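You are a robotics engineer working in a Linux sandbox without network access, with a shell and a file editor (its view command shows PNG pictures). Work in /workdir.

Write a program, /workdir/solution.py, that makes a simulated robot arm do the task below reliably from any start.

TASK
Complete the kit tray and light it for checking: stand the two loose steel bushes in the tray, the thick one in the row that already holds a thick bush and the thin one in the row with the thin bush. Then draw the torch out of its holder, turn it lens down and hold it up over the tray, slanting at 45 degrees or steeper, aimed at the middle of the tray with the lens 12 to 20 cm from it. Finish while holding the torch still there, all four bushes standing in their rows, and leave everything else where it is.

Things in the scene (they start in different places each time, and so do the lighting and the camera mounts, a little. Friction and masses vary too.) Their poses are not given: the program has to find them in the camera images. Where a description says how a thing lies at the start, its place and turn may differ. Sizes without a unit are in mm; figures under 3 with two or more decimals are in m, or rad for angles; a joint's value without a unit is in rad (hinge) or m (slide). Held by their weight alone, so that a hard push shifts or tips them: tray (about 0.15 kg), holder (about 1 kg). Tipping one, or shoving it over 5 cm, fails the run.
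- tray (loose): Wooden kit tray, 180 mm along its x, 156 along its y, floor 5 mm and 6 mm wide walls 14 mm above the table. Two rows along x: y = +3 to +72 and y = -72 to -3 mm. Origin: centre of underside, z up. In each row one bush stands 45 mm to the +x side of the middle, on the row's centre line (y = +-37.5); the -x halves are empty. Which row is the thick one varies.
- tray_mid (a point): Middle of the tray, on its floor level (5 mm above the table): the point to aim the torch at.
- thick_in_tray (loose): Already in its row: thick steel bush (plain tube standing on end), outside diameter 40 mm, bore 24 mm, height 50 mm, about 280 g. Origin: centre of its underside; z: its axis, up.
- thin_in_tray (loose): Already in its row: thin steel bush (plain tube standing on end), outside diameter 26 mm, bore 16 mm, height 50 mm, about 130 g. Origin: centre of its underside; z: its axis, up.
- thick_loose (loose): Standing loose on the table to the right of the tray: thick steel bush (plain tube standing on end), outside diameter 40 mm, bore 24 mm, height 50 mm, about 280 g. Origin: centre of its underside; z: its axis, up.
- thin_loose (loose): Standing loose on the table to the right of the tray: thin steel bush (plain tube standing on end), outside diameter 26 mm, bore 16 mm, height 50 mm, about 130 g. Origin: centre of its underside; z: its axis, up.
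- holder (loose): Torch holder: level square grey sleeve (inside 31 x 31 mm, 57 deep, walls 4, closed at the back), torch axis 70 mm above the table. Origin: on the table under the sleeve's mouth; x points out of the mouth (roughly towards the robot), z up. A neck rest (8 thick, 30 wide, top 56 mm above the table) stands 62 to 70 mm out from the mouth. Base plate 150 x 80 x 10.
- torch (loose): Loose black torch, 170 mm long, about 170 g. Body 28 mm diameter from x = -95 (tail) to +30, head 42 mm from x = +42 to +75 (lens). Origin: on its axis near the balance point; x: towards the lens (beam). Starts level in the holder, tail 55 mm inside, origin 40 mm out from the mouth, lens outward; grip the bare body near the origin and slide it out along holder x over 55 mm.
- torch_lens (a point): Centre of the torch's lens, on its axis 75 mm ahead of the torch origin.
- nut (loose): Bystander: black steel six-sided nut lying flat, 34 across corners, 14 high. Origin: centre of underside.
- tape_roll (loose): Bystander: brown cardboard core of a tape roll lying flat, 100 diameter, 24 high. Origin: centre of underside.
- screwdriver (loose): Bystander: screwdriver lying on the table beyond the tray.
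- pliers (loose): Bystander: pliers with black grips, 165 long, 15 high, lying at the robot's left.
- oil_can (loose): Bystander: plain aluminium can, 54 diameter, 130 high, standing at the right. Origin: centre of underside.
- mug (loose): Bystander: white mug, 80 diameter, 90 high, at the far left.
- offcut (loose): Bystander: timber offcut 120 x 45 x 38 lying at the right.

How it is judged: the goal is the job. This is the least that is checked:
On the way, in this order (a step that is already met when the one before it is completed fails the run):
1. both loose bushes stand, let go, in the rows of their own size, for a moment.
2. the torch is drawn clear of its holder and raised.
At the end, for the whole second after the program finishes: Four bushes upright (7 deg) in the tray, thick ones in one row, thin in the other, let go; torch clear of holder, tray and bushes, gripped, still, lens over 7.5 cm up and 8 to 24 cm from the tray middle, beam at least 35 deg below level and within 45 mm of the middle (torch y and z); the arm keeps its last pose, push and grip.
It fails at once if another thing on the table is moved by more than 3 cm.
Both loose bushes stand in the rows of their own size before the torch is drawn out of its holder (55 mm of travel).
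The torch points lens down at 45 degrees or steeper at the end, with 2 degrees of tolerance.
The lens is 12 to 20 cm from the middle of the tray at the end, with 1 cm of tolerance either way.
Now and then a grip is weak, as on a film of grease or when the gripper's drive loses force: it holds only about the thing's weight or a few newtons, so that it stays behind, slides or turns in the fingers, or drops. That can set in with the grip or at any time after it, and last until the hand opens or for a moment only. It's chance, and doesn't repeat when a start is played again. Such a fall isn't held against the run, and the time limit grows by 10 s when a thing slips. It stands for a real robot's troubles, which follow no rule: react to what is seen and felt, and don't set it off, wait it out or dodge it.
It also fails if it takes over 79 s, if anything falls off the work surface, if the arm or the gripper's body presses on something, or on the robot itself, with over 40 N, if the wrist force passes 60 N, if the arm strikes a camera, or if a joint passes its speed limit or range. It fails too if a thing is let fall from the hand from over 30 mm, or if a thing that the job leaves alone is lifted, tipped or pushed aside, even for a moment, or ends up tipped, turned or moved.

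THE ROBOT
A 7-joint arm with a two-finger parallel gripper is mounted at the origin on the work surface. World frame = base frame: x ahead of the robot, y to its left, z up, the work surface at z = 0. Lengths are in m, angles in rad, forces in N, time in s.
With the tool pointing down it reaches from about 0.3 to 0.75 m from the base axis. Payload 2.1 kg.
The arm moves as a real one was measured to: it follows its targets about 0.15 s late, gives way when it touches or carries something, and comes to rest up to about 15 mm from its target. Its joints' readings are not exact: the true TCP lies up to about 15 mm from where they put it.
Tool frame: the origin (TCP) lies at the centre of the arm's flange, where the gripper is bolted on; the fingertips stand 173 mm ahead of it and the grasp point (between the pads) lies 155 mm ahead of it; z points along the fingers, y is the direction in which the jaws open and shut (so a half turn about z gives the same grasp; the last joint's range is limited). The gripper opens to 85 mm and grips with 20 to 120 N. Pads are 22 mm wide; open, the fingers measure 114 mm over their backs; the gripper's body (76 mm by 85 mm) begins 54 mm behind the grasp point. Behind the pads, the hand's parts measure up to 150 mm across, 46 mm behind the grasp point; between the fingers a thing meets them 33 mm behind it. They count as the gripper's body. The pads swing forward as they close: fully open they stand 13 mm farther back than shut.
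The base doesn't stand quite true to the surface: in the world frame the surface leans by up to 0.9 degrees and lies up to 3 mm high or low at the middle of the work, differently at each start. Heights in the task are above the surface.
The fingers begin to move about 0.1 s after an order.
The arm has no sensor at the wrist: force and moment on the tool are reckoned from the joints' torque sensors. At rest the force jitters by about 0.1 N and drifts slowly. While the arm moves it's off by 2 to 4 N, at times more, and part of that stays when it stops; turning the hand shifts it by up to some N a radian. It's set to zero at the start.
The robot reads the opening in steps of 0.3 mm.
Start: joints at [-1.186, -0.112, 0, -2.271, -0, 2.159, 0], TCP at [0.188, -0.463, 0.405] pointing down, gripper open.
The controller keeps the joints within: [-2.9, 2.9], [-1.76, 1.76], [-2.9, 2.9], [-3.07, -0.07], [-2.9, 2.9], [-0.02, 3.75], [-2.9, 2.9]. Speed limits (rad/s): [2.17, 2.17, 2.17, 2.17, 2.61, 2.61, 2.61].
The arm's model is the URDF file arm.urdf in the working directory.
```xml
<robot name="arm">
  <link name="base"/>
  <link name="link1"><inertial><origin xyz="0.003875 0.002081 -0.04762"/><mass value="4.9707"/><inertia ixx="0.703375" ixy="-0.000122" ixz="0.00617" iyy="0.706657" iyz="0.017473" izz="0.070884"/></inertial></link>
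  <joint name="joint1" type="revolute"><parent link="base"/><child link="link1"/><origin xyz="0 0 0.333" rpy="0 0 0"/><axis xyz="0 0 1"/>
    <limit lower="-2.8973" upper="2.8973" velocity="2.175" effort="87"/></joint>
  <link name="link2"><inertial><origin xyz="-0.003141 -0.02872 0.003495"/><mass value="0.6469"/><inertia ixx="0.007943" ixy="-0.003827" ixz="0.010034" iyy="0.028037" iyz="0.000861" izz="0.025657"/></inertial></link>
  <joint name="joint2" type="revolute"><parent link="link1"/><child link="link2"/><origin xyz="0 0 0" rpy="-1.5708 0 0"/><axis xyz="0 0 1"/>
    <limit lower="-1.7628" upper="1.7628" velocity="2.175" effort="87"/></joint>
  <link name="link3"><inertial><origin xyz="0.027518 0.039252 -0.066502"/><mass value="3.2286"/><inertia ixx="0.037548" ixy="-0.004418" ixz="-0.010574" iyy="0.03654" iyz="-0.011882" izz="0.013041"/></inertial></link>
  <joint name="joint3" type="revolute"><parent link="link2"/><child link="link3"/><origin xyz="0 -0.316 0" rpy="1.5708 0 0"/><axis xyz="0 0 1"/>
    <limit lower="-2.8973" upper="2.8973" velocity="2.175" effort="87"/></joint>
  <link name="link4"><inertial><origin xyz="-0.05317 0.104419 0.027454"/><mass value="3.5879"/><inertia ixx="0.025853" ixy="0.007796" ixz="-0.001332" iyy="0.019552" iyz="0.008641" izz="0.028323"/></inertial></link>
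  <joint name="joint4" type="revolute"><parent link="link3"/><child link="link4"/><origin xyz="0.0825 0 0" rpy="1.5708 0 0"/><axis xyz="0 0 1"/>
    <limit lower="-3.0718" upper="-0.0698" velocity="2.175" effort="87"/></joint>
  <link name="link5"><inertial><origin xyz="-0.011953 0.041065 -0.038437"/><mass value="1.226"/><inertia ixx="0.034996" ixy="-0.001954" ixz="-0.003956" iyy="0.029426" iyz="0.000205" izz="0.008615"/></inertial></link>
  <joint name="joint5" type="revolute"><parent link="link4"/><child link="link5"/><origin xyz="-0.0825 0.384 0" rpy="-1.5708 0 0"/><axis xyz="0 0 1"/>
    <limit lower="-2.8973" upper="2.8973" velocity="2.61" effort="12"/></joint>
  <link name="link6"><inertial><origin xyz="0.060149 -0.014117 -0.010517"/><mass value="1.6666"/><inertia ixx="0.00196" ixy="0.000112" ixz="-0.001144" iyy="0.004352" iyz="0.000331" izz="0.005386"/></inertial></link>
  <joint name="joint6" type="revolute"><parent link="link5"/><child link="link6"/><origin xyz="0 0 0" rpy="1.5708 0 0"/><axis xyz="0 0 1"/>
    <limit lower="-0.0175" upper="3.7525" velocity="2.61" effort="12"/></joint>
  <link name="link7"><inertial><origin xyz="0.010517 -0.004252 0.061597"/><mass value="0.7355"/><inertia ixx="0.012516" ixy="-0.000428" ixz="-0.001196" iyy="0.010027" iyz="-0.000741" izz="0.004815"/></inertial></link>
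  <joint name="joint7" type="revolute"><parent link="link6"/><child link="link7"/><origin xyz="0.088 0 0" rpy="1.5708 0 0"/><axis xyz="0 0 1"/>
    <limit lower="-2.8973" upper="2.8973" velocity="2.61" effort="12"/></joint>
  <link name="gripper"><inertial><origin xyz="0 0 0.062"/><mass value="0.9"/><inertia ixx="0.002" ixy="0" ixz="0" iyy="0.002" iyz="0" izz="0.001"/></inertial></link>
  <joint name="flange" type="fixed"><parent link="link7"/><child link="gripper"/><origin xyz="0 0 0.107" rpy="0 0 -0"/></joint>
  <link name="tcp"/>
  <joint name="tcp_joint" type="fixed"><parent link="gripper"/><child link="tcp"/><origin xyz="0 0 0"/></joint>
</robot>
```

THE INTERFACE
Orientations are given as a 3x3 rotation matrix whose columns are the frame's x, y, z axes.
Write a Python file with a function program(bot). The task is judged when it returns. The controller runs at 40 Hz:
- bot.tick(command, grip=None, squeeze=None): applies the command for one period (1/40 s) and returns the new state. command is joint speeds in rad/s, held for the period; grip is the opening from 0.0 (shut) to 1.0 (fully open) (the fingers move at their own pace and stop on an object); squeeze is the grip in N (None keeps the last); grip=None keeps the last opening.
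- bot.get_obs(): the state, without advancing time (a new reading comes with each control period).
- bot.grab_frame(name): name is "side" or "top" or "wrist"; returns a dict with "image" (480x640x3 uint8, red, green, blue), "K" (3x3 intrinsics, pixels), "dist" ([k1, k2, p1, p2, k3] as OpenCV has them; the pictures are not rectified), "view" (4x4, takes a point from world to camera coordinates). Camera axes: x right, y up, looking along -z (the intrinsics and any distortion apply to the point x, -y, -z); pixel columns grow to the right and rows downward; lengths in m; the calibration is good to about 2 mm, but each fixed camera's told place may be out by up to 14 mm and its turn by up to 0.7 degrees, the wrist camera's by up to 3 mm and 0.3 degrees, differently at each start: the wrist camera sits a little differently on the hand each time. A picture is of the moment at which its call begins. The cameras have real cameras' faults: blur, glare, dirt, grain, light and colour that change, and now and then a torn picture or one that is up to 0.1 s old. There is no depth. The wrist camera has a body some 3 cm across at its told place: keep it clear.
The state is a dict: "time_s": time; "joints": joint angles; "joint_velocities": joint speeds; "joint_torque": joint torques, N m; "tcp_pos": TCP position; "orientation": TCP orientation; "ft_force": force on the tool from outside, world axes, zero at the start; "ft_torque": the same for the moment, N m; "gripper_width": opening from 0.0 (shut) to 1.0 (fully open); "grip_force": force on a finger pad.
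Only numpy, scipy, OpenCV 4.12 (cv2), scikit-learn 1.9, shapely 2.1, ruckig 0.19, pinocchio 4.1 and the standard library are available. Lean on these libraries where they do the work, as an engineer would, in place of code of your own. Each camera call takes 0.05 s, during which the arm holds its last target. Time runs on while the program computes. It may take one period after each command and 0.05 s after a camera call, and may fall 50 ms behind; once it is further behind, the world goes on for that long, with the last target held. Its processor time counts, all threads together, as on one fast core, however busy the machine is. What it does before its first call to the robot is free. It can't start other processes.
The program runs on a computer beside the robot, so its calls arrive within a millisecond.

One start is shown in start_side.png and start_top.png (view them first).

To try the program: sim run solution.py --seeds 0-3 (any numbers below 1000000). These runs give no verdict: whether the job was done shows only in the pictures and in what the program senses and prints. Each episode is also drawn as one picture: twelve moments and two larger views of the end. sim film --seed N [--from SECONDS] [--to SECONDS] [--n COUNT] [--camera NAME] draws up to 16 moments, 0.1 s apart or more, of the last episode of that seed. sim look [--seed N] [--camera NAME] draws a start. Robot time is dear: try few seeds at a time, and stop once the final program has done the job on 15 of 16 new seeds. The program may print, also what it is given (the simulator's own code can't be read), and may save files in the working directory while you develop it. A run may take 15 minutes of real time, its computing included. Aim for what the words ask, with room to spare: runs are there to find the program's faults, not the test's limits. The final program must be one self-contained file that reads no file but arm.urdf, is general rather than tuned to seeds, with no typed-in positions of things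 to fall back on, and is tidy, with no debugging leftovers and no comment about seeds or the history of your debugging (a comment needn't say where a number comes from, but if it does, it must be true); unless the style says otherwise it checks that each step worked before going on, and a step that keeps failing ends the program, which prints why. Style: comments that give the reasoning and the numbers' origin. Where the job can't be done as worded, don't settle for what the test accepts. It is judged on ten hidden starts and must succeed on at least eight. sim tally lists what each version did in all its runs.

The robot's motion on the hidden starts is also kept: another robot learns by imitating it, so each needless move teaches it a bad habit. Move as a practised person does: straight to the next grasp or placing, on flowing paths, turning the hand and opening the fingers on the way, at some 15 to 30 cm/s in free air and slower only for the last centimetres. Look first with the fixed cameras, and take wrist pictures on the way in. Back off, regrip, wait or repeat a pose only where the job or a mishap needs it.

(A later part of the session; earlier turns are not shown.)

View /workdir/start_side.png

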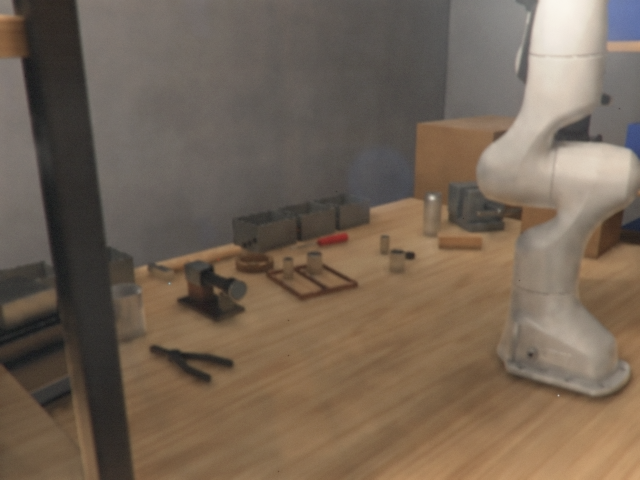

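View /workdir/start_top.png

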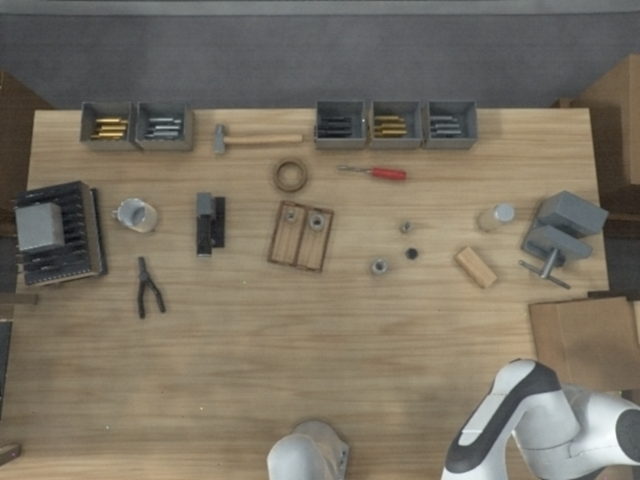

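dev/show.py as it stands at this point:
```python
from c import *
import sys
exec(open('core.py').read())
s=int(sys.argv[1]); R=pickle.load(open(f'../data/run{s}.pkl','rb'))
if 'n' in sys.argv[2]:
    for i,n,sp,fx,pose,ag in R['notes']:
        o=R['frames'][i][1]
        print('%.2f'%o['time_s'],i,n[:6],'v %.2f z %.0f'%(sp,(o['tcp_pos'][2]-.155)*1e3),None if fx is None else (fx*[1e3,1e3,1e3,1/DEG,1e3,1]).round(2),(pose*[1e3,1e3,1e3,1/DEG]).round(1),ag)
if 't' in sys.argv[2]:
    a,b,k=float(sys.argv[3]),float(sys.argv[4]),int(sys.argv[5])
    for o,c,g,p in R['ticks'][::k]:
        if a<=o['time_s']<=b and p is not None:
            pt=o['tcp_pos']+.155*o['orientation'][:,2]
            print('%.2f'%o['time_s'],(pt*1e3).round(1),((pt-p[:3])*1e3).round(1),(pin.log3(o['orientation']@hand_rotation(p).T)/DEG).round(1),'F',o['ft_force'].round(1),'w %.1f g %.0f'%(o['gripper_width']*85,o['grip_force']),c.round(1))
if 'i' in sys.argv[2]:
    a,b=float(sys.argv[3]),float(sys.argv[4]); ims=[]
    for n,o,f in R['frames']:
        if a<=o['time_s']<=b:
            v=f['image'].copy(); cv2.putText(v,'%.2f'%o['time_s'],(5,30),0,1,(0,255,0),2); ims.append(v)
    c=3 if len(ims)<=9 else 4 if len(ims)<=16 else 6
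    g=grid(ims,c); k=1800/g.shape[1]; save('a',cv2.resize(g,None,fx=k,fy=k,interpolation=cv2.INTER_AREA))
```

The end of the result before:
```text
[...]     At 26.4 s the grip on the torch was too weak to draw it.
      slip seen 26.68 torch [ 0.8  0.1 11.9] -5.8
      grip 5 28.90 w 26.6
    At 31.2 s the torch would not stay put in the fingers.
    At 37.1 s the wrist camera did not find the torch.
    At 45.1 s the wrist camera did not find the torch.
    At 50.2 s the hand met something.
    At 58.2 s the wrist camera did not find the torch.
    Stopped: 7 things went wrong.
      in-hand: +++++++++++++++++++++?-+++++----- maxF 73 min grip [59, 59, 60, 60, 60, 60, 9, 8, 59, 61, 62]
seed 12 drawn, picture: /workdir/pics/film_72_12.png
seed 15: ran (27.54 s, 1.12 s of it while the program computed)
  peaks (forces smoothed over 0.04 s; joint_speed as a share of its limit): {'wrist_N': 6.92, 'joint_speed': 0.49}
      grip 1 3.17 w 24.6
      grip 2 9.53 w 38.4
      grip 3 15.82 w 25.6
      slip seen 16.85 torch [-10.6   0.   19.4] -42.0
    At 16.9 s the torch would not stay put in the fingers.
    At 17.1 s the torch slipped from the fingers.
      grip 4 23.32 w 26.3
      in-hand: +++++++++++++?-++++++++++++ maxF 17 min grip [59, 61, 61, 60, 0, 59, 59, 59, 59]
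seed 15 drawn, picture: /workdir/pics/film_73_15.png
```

```bash
cd /workdir/dev; python3 show.py 12 t 25.7 27.0 2 | cut -c1-120;python3 show.py 12 t 28.7 34 4 | cut -c1-120; python3 show.py 12 n | awk '$1>27 && $1<37' | head -30; python3 show.py 12 i 28.0 33.5; python3 show.py 14 t 20.85 21.6 1
```

View /tmp/a.png

```text
25.70 [641.2 236.8  88.6] [ 0.7  0.2 -0.2] [-0.   0.2  0. ] F [-0.9  0.7  1.7] w 39.7 g 0 [-0. -0.  0.  0. -0. -0. -0.]
25.75 [641.2 236.8  88.6] [ 0.7  0.2 -0.2] [-0.   0.2  0. ] F [-0.7  0.7  1.7] w 32.2 g 0 [ 0. -0.  0. -0.  0. -0.  0.]
25.80 [641.2 236.8  88.7] [ 0.7  0.3 -0. ] [-0.   0.2  0.1] F [-1.9  0.1  4. ] w 25.6 g 62 [-0.  0. -0.  0. -0. -0.  0.]
25.90 [641.3 236.9  89. ] [0.8 0.3 0.2] [-0.   0.2  0.1] F [-0.5  0.7  1. ] w 25.6 g 60 [ 0.1 -0.5 -0.1 -0.8 -0.   0.5  
25.95 [641.3 236.9  89. ] [ 1.   0.3 -0. ] [-0.   0.2  0.1] F [-0.9  0.5  0.4] w 25.6 g 59 [ 0.1 -0.1 -0.  -0.4 -0.   0.
26.00 [640.8 237.   88.9] [ 1.5  0.2 -0.6] [-0.   0.2  0.1] F [1.2 0.7 1.3] w 25.6 g 60 [ 0.  -0.2 -0.  -0.3  0.   0.2  
26.05 [639.3 237.3  88.9] [ 2.   0.1 -0.9] [-0.   0.2  0.1] F [ 0.6 -0.9 -0.4] w 25.9 g 49 [ 0.  -0.1 -0.  -0.2  0.   0.
26.15 [634.3 238.5  88.6] [ 2.4  0.3 -1.1] [-0.   0.1  0.1] F [ 2.4 -1.8  1.6] w 27.6 g 9 [ 0.1 -0.3 -0.  -0.5 -0.   0.2
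26.20 [631.1 239.4  88.8] [ 2.   0.5 -1. ] [0.  0.1 0. ] F [ 0.7 -2.2 -0.9] w 27.6 g 8 [ 0.  -0.1 -0.  -0.2 -0.   0.1  0
26.25 [627.9 240.2  89. ] [ 1.7  0.8 -0.7] [0.  0.1 0. ] F [ 0.6 -2.2  0.3] w 27.6 g 8 [ 0.  -0.1 -0.  -0.2 -0.   0.1  0
26.30 [624.8 240.9  89.3] [ 1.3  0.9 -0.4] [0.  0.1 0. ] F [ 0.8 -0.7 -0.8] w 27.6 g 8 [ 0.  -0.1 -0.  -0.2 -0.   0.1  0
26.40 [618.7 242.1  89.8] [0.9 0.9 0. ] [ 0.   0.1 -0. ] F [ 1.2 -1.5 -0.9] w 27.6 g 8 [ 0.1 -0.2 -0.  -0.4 -0.   0.2  0
26.45 [615.8 242.5  89.9] [2.2 0.5 0.1] [ 0.   0.1 -0. ] F [ 0.  -1.1 -0.3] w 27.6 g 8 [-0.   0.1  0.   0.1  0.  -0.  -0
26.50 [613.2 242.9  89.9] [0.9 0.6 0.2] [ 0.  0. -0.] F [ 0.2 -1.   0.4] w 27.6 g 8 [-0.1  0.2  0.   0.3  0.  -0.2 -0.1]
26.55 [611.  243.1  89.9] [1.2 0.4 0.2] [ 0.  0. -0.] F [ 0.2 -1.6 -0.6] w 27.6 g 8 [-0.   0.1  0.   0.1  0.  -0.2 -0.1]
26.65 [609.5 243.3  89.9] [1.3 0.2 0.1] [0.  0.1 0. ] F [ 0.1 -0.8  1.4] w 27.6 g 8 [-0.   0.1  0.   0.1  0.  -0.1 -0.1]
26.75 [609.5 243.3  89.9] [1.3 0.2 0.1] [0.  0.1 0. ] F [ 0.  -0.9  1.2] w 27.6 g 8 [-0.   0.   0.   0.   0.  -0.1 -0. ]
26.80 [609.5 243.3  89.9] [1.3 0.2 0.1] [0.  0.1 0. ] F [-0.1 -0.7  1.1] w 27.6 g 8 [-0.  0.  0.  0.  0. -0. -0.]
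26.85 [609.5 243.3  89.9] [1.3 0.2 0.1] [0.  0.1 0. ] F [-0.1 -0.7  1.2] w 27.6 g 8 [-0.  0.  0.  0.  0. -0. -0.]
26.90 [609.5 243.3  89.9] [1.3 0.2 0.1] [0.  0.1 0. ] F [-0.5 -0.9  1.6] w 33.5 g 0 [-0.  0.  0.  0.  0. -0. -0.]
26.95 [609.5 243.3  89.9] [1.3 0.2 0.1] [0.  0.1 0. ] F [-0.2 -0.7  1.5] w 40.7 g 0 [-0.  -0.   0.   0.2 -0.  -0.3  0.3]
28.70 [609.  241.8  76. ] [-0.1  0.4  0.5] [-0.1  0.2 -0.2] F [ 0.6 -1.2  1.5] w 54.5 g 0 [ 0. -0.  0.  0. -0. -0.  0.]
28.80 [608.9 241.8  76. ] [-0.2  0.4  0.5] [-0.1  0.2 -0.2] F [ 0.6 -1.   1.6] w 39.7 g 0 [-0. -0. -0.  0. -0. -0. -0.]
28.90 [609.1 242.5  76.8] [0.  1.1 1.3] [-0.   0.1 -0.1] F [-2.5 -0.  -1.3] w 26.6 g 59 [-0.  0. -0. -0. -0. -0.  0.]
29.05 [609.1 242.5  76.8] [0.3 1.  1.1] [-0.   0.1 -0.1] F [-1.1  0.4  1.6] w 26.6 g 59 [ 0.1 -0.3 -0.1 -0.6 -0.   0.5  
29.15 [608.7 242.6  76.8] [3.  0.5 0.3] [ 0.1 -0.1 -0.1] F [ 4.7 -1.2  0.8] w 26.6 g 59 [ 0.1 -0.3 -0.  -0.5 -0.   0.2  
29.30 [599.6 243.6  76.6] [ 8.  -1.5  0.2] [ 0.3 -0.7 -0. ] F [ 3.5 -0.9 -1.4] w 26.6 g 59 [ 0.1 -0.2 -0.  -0.4 -0.   0.
29.40 [586.6 246.   76.4] [ 6.6 -1.7 -0.1] [ 0.3 -0.5 -0. ] F [ 3.8 -2.4 -1.6] w 26.6 g 59 [ 0.1 -0.1  0.  -0.2  0.   0.
29.55 [566.6 251.   76. ] [ 3.  -0.2 -0.5] [ 0.2 -0.2 -0. ] F [ 0.2 -0.7 -3. ] w 26.6 g 59 [ 0.  -0.1  0.  -0.   0.  -0.
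29.65 [559.3 252.2  76. ] [ 2.8 -0.4 -0.8] [ 0.1 -0.1  0.1] F [ 0.6 -0.6 -4.9] w 26.6 g 59 [-0.1 -0.3  0.  -0.  -0.1 -0.
29.80 [557.  251.5  78.7] [ 0.7 -0.4 -5. ] [ 0.1 -0.1  0.2] F [ 1.5 -1.  -9.4] w 26.6 g 59 [-0.1 -0.6  0.  -0.3 -0.5 -0.
29.90 [555.7 248.6  87.6] [ 0.5  1.7 -8.5] [ 0.1 -0.1  0.3] F [  0.2   1.5 -11.9] w 26.6 g 60 [-0.1 -0.5  0.  -0.2 -0.6 
30.05 [546.9 230.2 113.8] [-0.7  2.5 -8.3] [-0.2  0.4  0.1] F [  1.3   0.4 -11.6] w 26.6 g 60 [-0.1 -0.5  0.  -0.2 -0.7 
30.15 [538.6 207.6 132.4] [-3.1  0.3 -7.6] [-0.2  0.9  0.1] F [ -1.5   2.5 -13.5] w 26.6 g 62 [-0.1 -0.5  0.  -0.2 -0.8 
30.30 [528.3 166.5 161.4] [-4.5 -3.8 -5.7] [-0.2  0.9 -0.4] F [ -0.4  -2.  -10. ] w 26.6 g 61 [-0.1 -0.4  0.  -0.1 -0.7 
30.40 [524.  142.3 181. ] [-3.  -2.9 -3.8] [ 0.1  0.5 -0.3] F [ -0.1  -0.3 -10.3] w 26.6 g 62 [-0.1 -0.3  0.  -0.2 -0.7 
30.55 [516.2 107.4 203.4] [-1.9 -0.2 -2.3] [ 0.3 -0.  -0.3] F [-1.5 -2.8 -9.3] w 26.6 g 62 [-0.2 -0.2  0.  -0.3 -0.7 -0.
30.65 [510.2  83.8 209.5] [-2.   1.2 -2.5] [ 0.5  0.  -0.2] F [ -1.    1.2 -10. ] w 26.6 g 62 [-0.2 -0.2  0.  -0.3 -0.8 
30.80 [501.7  44.8 210. ] [-1.6 -0.1 -3.5] [ 0.5 -0.  -0.3] F [ -1.1  -1.8 -11.3] w 26.6 g 62 [-0.2 -0.1  0.  -0.3 -0.7 
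30.90 [496.6  19.9 209.6] [-0.8  0.1 -3.8] [ 0.7  0.1 -0.2] F [ -1.2   0.4 -10.6] w 26.6 g 62 [-0.2 -0.1  0.  -0.3 -0.8 
31.05 [488.9 -17.3 210.1] [ 0.4  0.5 -3.3] [ 0.7 -0.2 -0.2] F [ -2.   -2.3 -10.4] w 26.6 g 62 [-0.2 -0.   0.  -0.3 -0.8 
31.15 [483.4 -41.3 210.7] [ 0.8  1.6 -2.8] [ 0.8 -0.1 -0. ] F [ -1.3   1.3 -11.4] w 26.6 g 62 [-0.3  0.   0.  -0.3 -0.8 
31.30 [474.7 -79.8 211.1] [ 0.8  0.7 -2.3] [ 0.7 -0.4 -0.1] F [ -1.3  -2.6 -10.8] w 26.6 g 62 [-0.2  0.4  0.   0.2 -0.5 
31.40 [ 470.  -102.9  211.6] [ 0.1  0.6 -1.8] [ 0.9 -0.3 -0.1] F [ -3.5   0.2 -11.1] w 26.6 g 63 [-0.1  0.4 -0.   0.3 -0
31.50 [ 470.6 -120.8  212.9] [-0.8  0.4 -0.5] [ 0.9 -0.3 -0.1] F [ -3.5  -0.4 -12.2] w 26.6 g 63 [-0.1  0.2 -0.   0.2 -0
31.60 [ 476.2 -132.   213.7] [-1.1  0.5  0.3] [ 0.8 -0.5  0. ] F [ -3.4  -0.6 -11.9] w 26.6 g 63 [ 0.   0.2 -0.   0.3  0
31.70 [ 484.5 -136.2  213.9] [0.1 1.2 0.4] [ 0.7 -0.5  0.2] F [ -2.2  -2.1 -10.9] w 26.6 g 63 [ 0.1  0.1 -0.1  0.3  0.4 
31.80 [ 493.7 -135.4  213.3] [ 2.2  0.9 -0.1] [ 0.5 -0.8  0.2] F [ -2.1  -0.6 -11.9] w 26.6 g 63 [-0.1  0.  -0.   0.2  0
31.90 [ 501.5 -132.5  212.8] [ 3.  -0.9 -0.6] [ 0.1 -0.9  0.2] F [ -2.3  -0.3 -10.2] w 26.6 g 63 [-0.2 -0.   0.1  0.2  0
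32.00 [ 506.8 -127.9  212.9] [ 1.3 -1.5 -0.5] [-0.2 -0.5 -0.2] F [-2.5 -1.3 -9.9] w 26.6 g 63 [-0.2  0.1  0.   0.2  0.5 
32.10 [ 512.3 -120.8  212.1] [-0.3  0.4 -0.1] [-0.4 -0.2 -0.3] F [ -2.   -0.1 -10.5] w 26.6 g 63 [-0.2  0.2  0.   0.2  0
32.20 [ 519.4 -115.5  210.3] [-0.2  0.5  4.1] [-1.1 -0.2 -0.1] F [-1.7 -2.9 -7.6] w 26.6 g 59 [-0.2  0.2 -0.   0.2  0.6 
32.30 [ 525.6 -108.9  195.9] [-1.1  1.9  1.7] [-0.2 -0.1 -0. ] F [ -1.2   1.3 -12.9] w 26.6 g 64 [-0.2  0.2 -0.   0.1  0
32.40 [ 531.2 -103.9  176.8] [-2.5  1.7 -2.7] [0.1 0.2 0. ] F [ -2.7  -0.6 -10.9] w 26.6 g 64 [-0.2  0.3  0.   0.2  0.6 
32.50 [ 538.4 -100.9  161.2] [-2.4 -0.4 -3.3] [-0.2  0.4 -0. ] F [ -1.8  -1.1 -11.5] w 26.6 g 64 [-0.2  0.3  0.   0.2  0
32.60 [546.8 -96.6 147.7] [-1.  -1.4 -1.8] [-0.5  0.4  0. ] F [ -2.9  -0.3 -11.1] w 26.6 g 64 [-0.2  0.3  0.   0.2  0.7 
32.70 [555.  -90.8 134.6] [ 0.1 -0.7  0.1] [-0.6  0.4  0.2] F [ -3.5  -0.4 -11.7] w 26.6 g 64 [-0.2  0.4  0.   0.2  0.8 
32.80 [561.7 -84.3 120.4] [-0.2  0.5  0.8] [-0.5  0.4  0.2] F [-3.3  2.7 -5.1] w 26.6 g 64 [-0.2  0.4  0.   0.2  0.9  0.
32.90 [567.8 -79.5 110.6] [ 2.9  1.9 -4.1] [-2.2  0.4 -0. ] F [-6.4  2.5 -0.6] w 26.6 g 64 [ 0.1 -1.4 -0.  -0.3 -1.2 -0.
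33.00 [569.6 -80.7 105.7] [ 4.7  0.7 -9. ] [-0.5  0.9 -0.2] F [-3.5 -1.1 -1. ] w 32.5 g 0 [ 0.  -0.  -0.  -0.  -0.1 -0. 
33.10 [572.3 -84.3 114.3] [ 7.4 -2.9 -0.3] [-0.6  0.1 -0.3] F [-0.7 -0.2 -1.1] w 47.0 g 0 [ 0.  -0.1  0.   0.   0.4 -0.2
33.20 [574.3 -84.2 126. ] [ 9.  -3.  10.7] [-0.7 -0.7  0.1] F [-1.8 -1.4 -0.3] w 49.9 g 0 [ 0.   0.1 -0.   0.2  0.6 -0.2
33.30 [571.8 -82.4 133.1] [ 4.2 -3.  13.6] [-1.1 -0.4  0.5] F [-2.7  0.7  0.3] w 49.9 g 0 [ 0.   0.3 -0.   0.4  0.8 -0.1
33.40 [570.7 -76.7 134.5] [-2.6 -1.6  8. ] [-0.8  0.1  0.5] F [-2.1 -0.3 -0.6] w 49.9 g 0 [-0.   0.4  0.   0.6  0.9 -0.1
33.50 [575.6 -69.  134.7] [-6.7 -0.8  2.4] [-0.6  0.3  0.5] F [-4.3 -0.7 -0.5] w 49.9 g 0 [-0.   0.2  0.   0.5  0.9 -0.1
33.65 [596.7 -55.7 136.1] [-2.6 -0.3  2.4] [-0.3 -0.2  0.4] F [-3.6 -0.2  1.5] w 49.9 g 0 [-0.   0.6  0.   0.4  1.1  0.6
33.80 [614.  -44.4 126.9] [-0.5 -0.5  3.1] [-0.4 -0.1  0.3] F [-1.3 -1.1  2.3] w 49.9 g 0 [-0.   0.3  0.   0.   0.4  0.4
33.95 [620.  -38.2 110.5] [-2.5 -0.4  2.1] [-0.4  0.5  0.2] F [-2.4 -0.2  0.8] w 49.9 g 0 [-0.  -0.1  0.  -0.2 -0.1  0.2
27.10 54 holder v 0.00 z 90 [608.6  241.83  66.36 168.     2.03   0.76] [608.6 241.8  66.4 168. ] 1
27.25 55 holder v 0.09 z 97 [608.82 241.46  65.24 167.92   2.51   0.78] [608.7 241.7  65.9 168. ] 2
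27.40 56 holder v 0.14 z 116 [609.15 241.08  62.52 167.88   3.52   0.75] [608.8 241.5  65.5 168. ] 3
27.55 57 holder v 0.08 z 134 [609.56 241.13  63.49 168.09   3.11   0.68] [609.  241.5  65.2 168. ] 4
27.70 58 holder v 0.02 z 137 [609.63 241.15  64.38 168.08   2.95   0.64] [609.1 241.4  65.1 168. ] 5
27.85 59 holder v 0.07 z 130 [609.54 241.17  64.2  168.01   3.12   0.71] [609.2 241.4  65.  168. ] 6
28.00 60 holder v 0.08 z 118 [609.31 241.17  63.55 167.92   3.12   0.75] [609.2 241.3  64.8 168. ] 7
28.15 61 holder v 0.08 z 105 [608.9  241.33  64.01 167.87   2.67   0.76] [609.2 241.3  64.7 168. ] 8
33.58 72 torch_ v 0.17 z 131 None [624.2 -37.5  23.7  99.6] 0
33.73 73 torch_ v 0.15 z 131 None [624.2 -37.5  23.7  99.6] 0
33.88 74 torch_ v 0.13 z 117 None [624.2 -37.5  23.7  99.6] 0
34.02 75 torch_ v 0.06 z 104 None [624.2 -37.5  23.7  99.6] 0
34.17 76 torch_ v 0.01 z 100 None [624.2 -37.5  23.7  99.6] 0
34.33 77 torch_ v 0.00 z 100 None [624.2 -37.5  23.7  99.6] 0
34.48 78 torch_ v 0.00 z 100 None [624.2 -37.5  23.7  99.6] 0
34.62 79 torch_ v 0.00 z 100 None [624.2 -37.5  23.7  99.6] 0
34.77 80 torch_ v 0.00 z 100 None [624.2 -37.5  23.7  99.6] 0
34.92 81 torch_ v 0.00 z 100 None [624.2 -37.5  23.7  99.6] 0
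35.08 82 torch_ v 0.00 z 100 None [624.2 -37.5  23.7  99.6] 0
35.23 83 torch_ v 0.00 z 100 None [624.2 -37.5  23.7  99.6] 0
35.38 84 torch_ v 0.00 z 99 None [624.2 -37.5  23.7  99.6] 0
35.52 85 torch_ v 0.00 z 99 None [624.2 -37.5  23.7  99.6] 0
35.67 86 torch_ v 0.00 z 99 None [624.2 -37.5  23.7  99.6] 0
35.83 87 torch_ v 0.00 z 99 None [624.2 -37.5  23.7  99.6] 0
35.98 88 torch_ v 0.00 z 99 None [624.2 -37.5  23.7  99.6] 0
36.12 89 torch_ v 0.00 z 99 None [624.2 -37.5  23.7  99.6] 0
36.27 90 torch_ v 0.00 z 99 None [624.2 -37.5  23.7  99.6] 0
36.42 91 torch_ v 0.00 z 99 None [624.2 -37.5  23.7  99.6] 0
36.58 92 torch_ v 0.00 z 99 None [624.2 -37.5  23.7  99.6] 0
36.73 93 torch_ v 0.00 z 99 None [624.2 -37.5  23.7  99.6] 0
20.85 [ 493.6 -261.3   39.6] [-0.2  1.6  0.7] [ 0.3  0.3 -0.5] F [-1.   2.1 -3.6] w 37.1 g 59 [ 0.1 -0.9 -0.  -1.2 -0.   0.3  0.1]
20.88 [ 493.9 -261.4   40.2] [ 0.   1.5 -0. ] [ 0.2  0.2 -0.5] F [-0.2  2.7 -3.9] w 37.1 g 59 [ 0.1 -1.1 -0.  -1.5 -0.   0.7  0.1]
20.90 [ 494.3 -261.6   41.1] [ 0.5  1.3 -0.8] [ 0.2  0.1 -0.5] F [-1.1  0.9 -4.1] w 37.1 g 59 [ 0.1 -1.3 -0.  -1.9 -0.   1.   0.2]
20.93 [ 494.8 -261.7   42.5] [ 1.   1.1 -1.5] [ 0.1  0.  -0.5] F [-1.1  0.3 -6.3] w 37.1 g 59 [ 0.1 -1.4 -0.1 -2.  -0.   1.   0.2]
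20.95 [ 495.2 -261.8   44.4] [ 1.5  0.9 -2.1] [ 0.1 -0.  -0.5] F [ 0.4  0.8 -7.5] w 37.1 g 59 [ 0.2 -1.5 -0.1 -2.  -0.   1.1  0.2]
20.98 [ 495.5 -261.7   47. ] [ 1.8  0.7 -2.4] [ 0.1 -0.1 -0.4] F [-0.   0.3 -6.4] w 37.1 g 59 [ 0.2 -1.6 -0.1 -2.  -0.   1.1  0.2]
21.00 [ 495.6 -261.3   50.3] [ 2.   0.7 -2.4] [ 0.2 -0.  -0.4] F [-0.6 -0.2 -6. ] w 37.1 g 59 [ 0.1 -1.2 -0.  -2.   0.   1.   0.2]
21.02 [ 495.8 -260.7   54.1] [ 2.3  0.5 -2.3] [ 0.2 -0.  -0.3] F [-1.1  0.3 -5.9] w 37.1 g 59 [ 0.1 -1.1 -0.  -1.8  0.   0.9  0.2]
21.05 [ 496.4 -260.2   58.3] [ 3.   0.1 -2. ] [ 0.2 -0.1 -0.2] F [-2.7  1.  -6.9] w 37.1 g 59 [ 0.1 -1.  -0.  -1.3  0.   0.8  0.2]
21.07 [ 497.7 -259.9   63.1] [ 4.6 -0.9 -1.4] [ 0.2 -0.4 -0.1] F [-4.5  1.5 -9. ] w 37.1 g 59 [ 0.1 -0.9 -0.  -1.2  0.   0.7  0.2]
21.10 [ 500.2 -260.    68.6] [ 7.4 -2.6 -0.2] [-0.  -0.9  0.1] F [-2.8  2.2 -8.6] w 37.1 g 59 [ 0.1 -0.9 -0.  -1.1  0.   0.6  0.2]
21.12 [ 503.6 -260.3   75.1] [11.1 -4.7  1.8] [-0.3 -1.5  0.2] F [-3.   0.8 -8.7] w 37.1 g 59 [ 0.1 -0.8 -0.  -1.   0.   0.5  0.2]
21.15 [ 507.5 -260.8   82.6] [15.4 -7.1  4.8] [-0.7 -2.2  0.3] F [-1.   0.4 -8.7] w 37.1 g 59 [ 0.1 -0.7 -0.  -0.9  0.   0.4  0.2]
21.18 [ 511.6 -261.2   91. ] [19.9 -9.6  8.7] [-1.1 -3.   0.4] F [-0.6  0.7 -5.7] w 37.1 g 59 [ 0.1 -0.7 -0.  -1.   0.   0.4  0.2]
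21.20 [ 515.3 -261.3  100. ] [ 24.  -11.8  13.2] [-1.4 -3.7  0.4] F [ 0.5 -1.2 -5.5] w 37.1 g 59 [ 0.1 -0.7 -0.  -1.  -0.   0.4  0.2]
21.23 [ 518.2 -260.8  109.2] [ 27.3 -13.6  17.9] [-1.7 -4.2  0.4] F [ 2.3 -0.5 -2.3] w 37.1 g 59 [ 0.1 -0.7 -0.  -1.  -0.   0.5  0.2]
21.25 [ 520.  -259.8  118.1] [ 29.5 -14.8  22.4] [-2.  -4.6  0.4] F [ 3.  -0.3 -1.6] w 37.1 g 59 [ 0.1 -0.6 -0.  -1.  -0.   0.5  0.2]
21.27 [ 520.6 -258.1  126.2] [ 30.5 -15.3  26.2] [-2.1 -4.8  0.5] F [ 2.8 -0.3  0.1] w 37.1 g 59 [ 0.1 -0.6 -0.  -1.  -0.   0.5  0.2]
21.30 [ 520.  -255.8  133.1] [ 30.4 -15.2  28.9] [-2.1 -4.9  0.5] F [ 3.2 -1.3  0.3] w 37.1 g 59 [ 0.1 -0.5 -0.  -0.9 -0.   0.6  0.2]
21.32 [ 518.3 -252.8  138.3] [ 29.  -14.4  30.3] [-2.  -4.7  0.4] F [ 2.5 -1.4  2. ] w 37.1 g 59 [ 0.1 -0.5 -0.  -0.7 -0.   0.6  0.2]
21.35 [ 515.4 -249.3  141.8] [ 26.5 -13.1  30.1] [-1.8 -4.3  0.4] F [ 3.3 -0.9  3.4] w 37.1 g 59 [ 0.1 -0.5 -0.  -0.6 -0.   0.6  0.2]
21.38 [ 511.3 -245.2  143.1] [ 22.9 -11.3  28.3] [-1.5 -3.8  0.4] F [ 1.6 -0.3  3.3] w 37.1 g 59 [ 0.2 -0.5 -0.  -0.6 -0.   0.6  0.2]
21.40 [ 506.2 -240.7  142.4] [18.2 -8.9 24.7] [-1.2 -3.1  0.4] F [ 3.  -0.8  3.1] w 37.1 g 59 [ 0.2 -0.4 -0.  -0.6 -0.   0.6  0.2]
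21.43 [ 500.  -235.6  139.5] [12.4 -6.1 19.5] [-0.7 -2.2  0.4] F [ 3.2 -2.9  3. ] w 37.1 g 59 [ 0.2 -0.5 -0.  -0.5 -0.   0.6  0.2]
21.45 [ 492.9 -230.1  134.9] [ 5.7 -2.8 12.8] [-0.2 -1.2  0.4] F [ 1.7 -0.6  1. ] w 37.1 g 59 [ 0.2 -0.5 -0.  -0.5 -0.   0.6  0.2]
21.48 [ 485.6 -224.7  128.8] [-1.2  0.4  5.2] [ 0.3 -0.1  0.3] F [-1.2  1.7 -1.6] w 37.1 g 59 [ 0.2 -0.5 -0.  -0.5 -0.   0.6  0.2]
21.50 [ 478.8 -219.6  122.1] [-7.5  3.3 -2.7] [0.7 0.8 0.3] F [-1.4  1.1 -3.6] w 37.1 g 59 [ 0.2 -0.5 -0.  -0.5 -0.   0.6  0.2]
21.52 [ 473.1 -215.1  115.4] [-12.8   5.6 -10.3] [1.1 1.6 0.3] F [-2.5  2.3 -6. ] w 37.1 g 59 [ 0.2 -0.6 -0.  -0.4 -0.   0.6  0.3]
21.55 [ 468.8 -211.4  109.3] [-16.8   7.1 -16.9] [1.3 2.2 0.3] F [-3.   2.2 -8. ] w 37.1 g 59 [ 0.2 -0.6  0.  -0.4 -0.   0.5  0.3]
21.57 [ 465.8 -208.4  104.4] [-19.3   7.9 -22.2] [1.4 2.5 0.4] F [-3.2  2.9 -9.5] w 37.1 g 59 [ 0.2 -0.6  0.  -0.5 -0.   0.5  0.3]
21.60 [ 464.4 -206.   101. ] [-20.3   8.  -25.8] [1.4 2.7 0.4] F [-3.5  2.6 -8.6] w 37.1 g 59 [ 0.2 -0.6  0.  -0.5 -0.   0.5  0.3]
```

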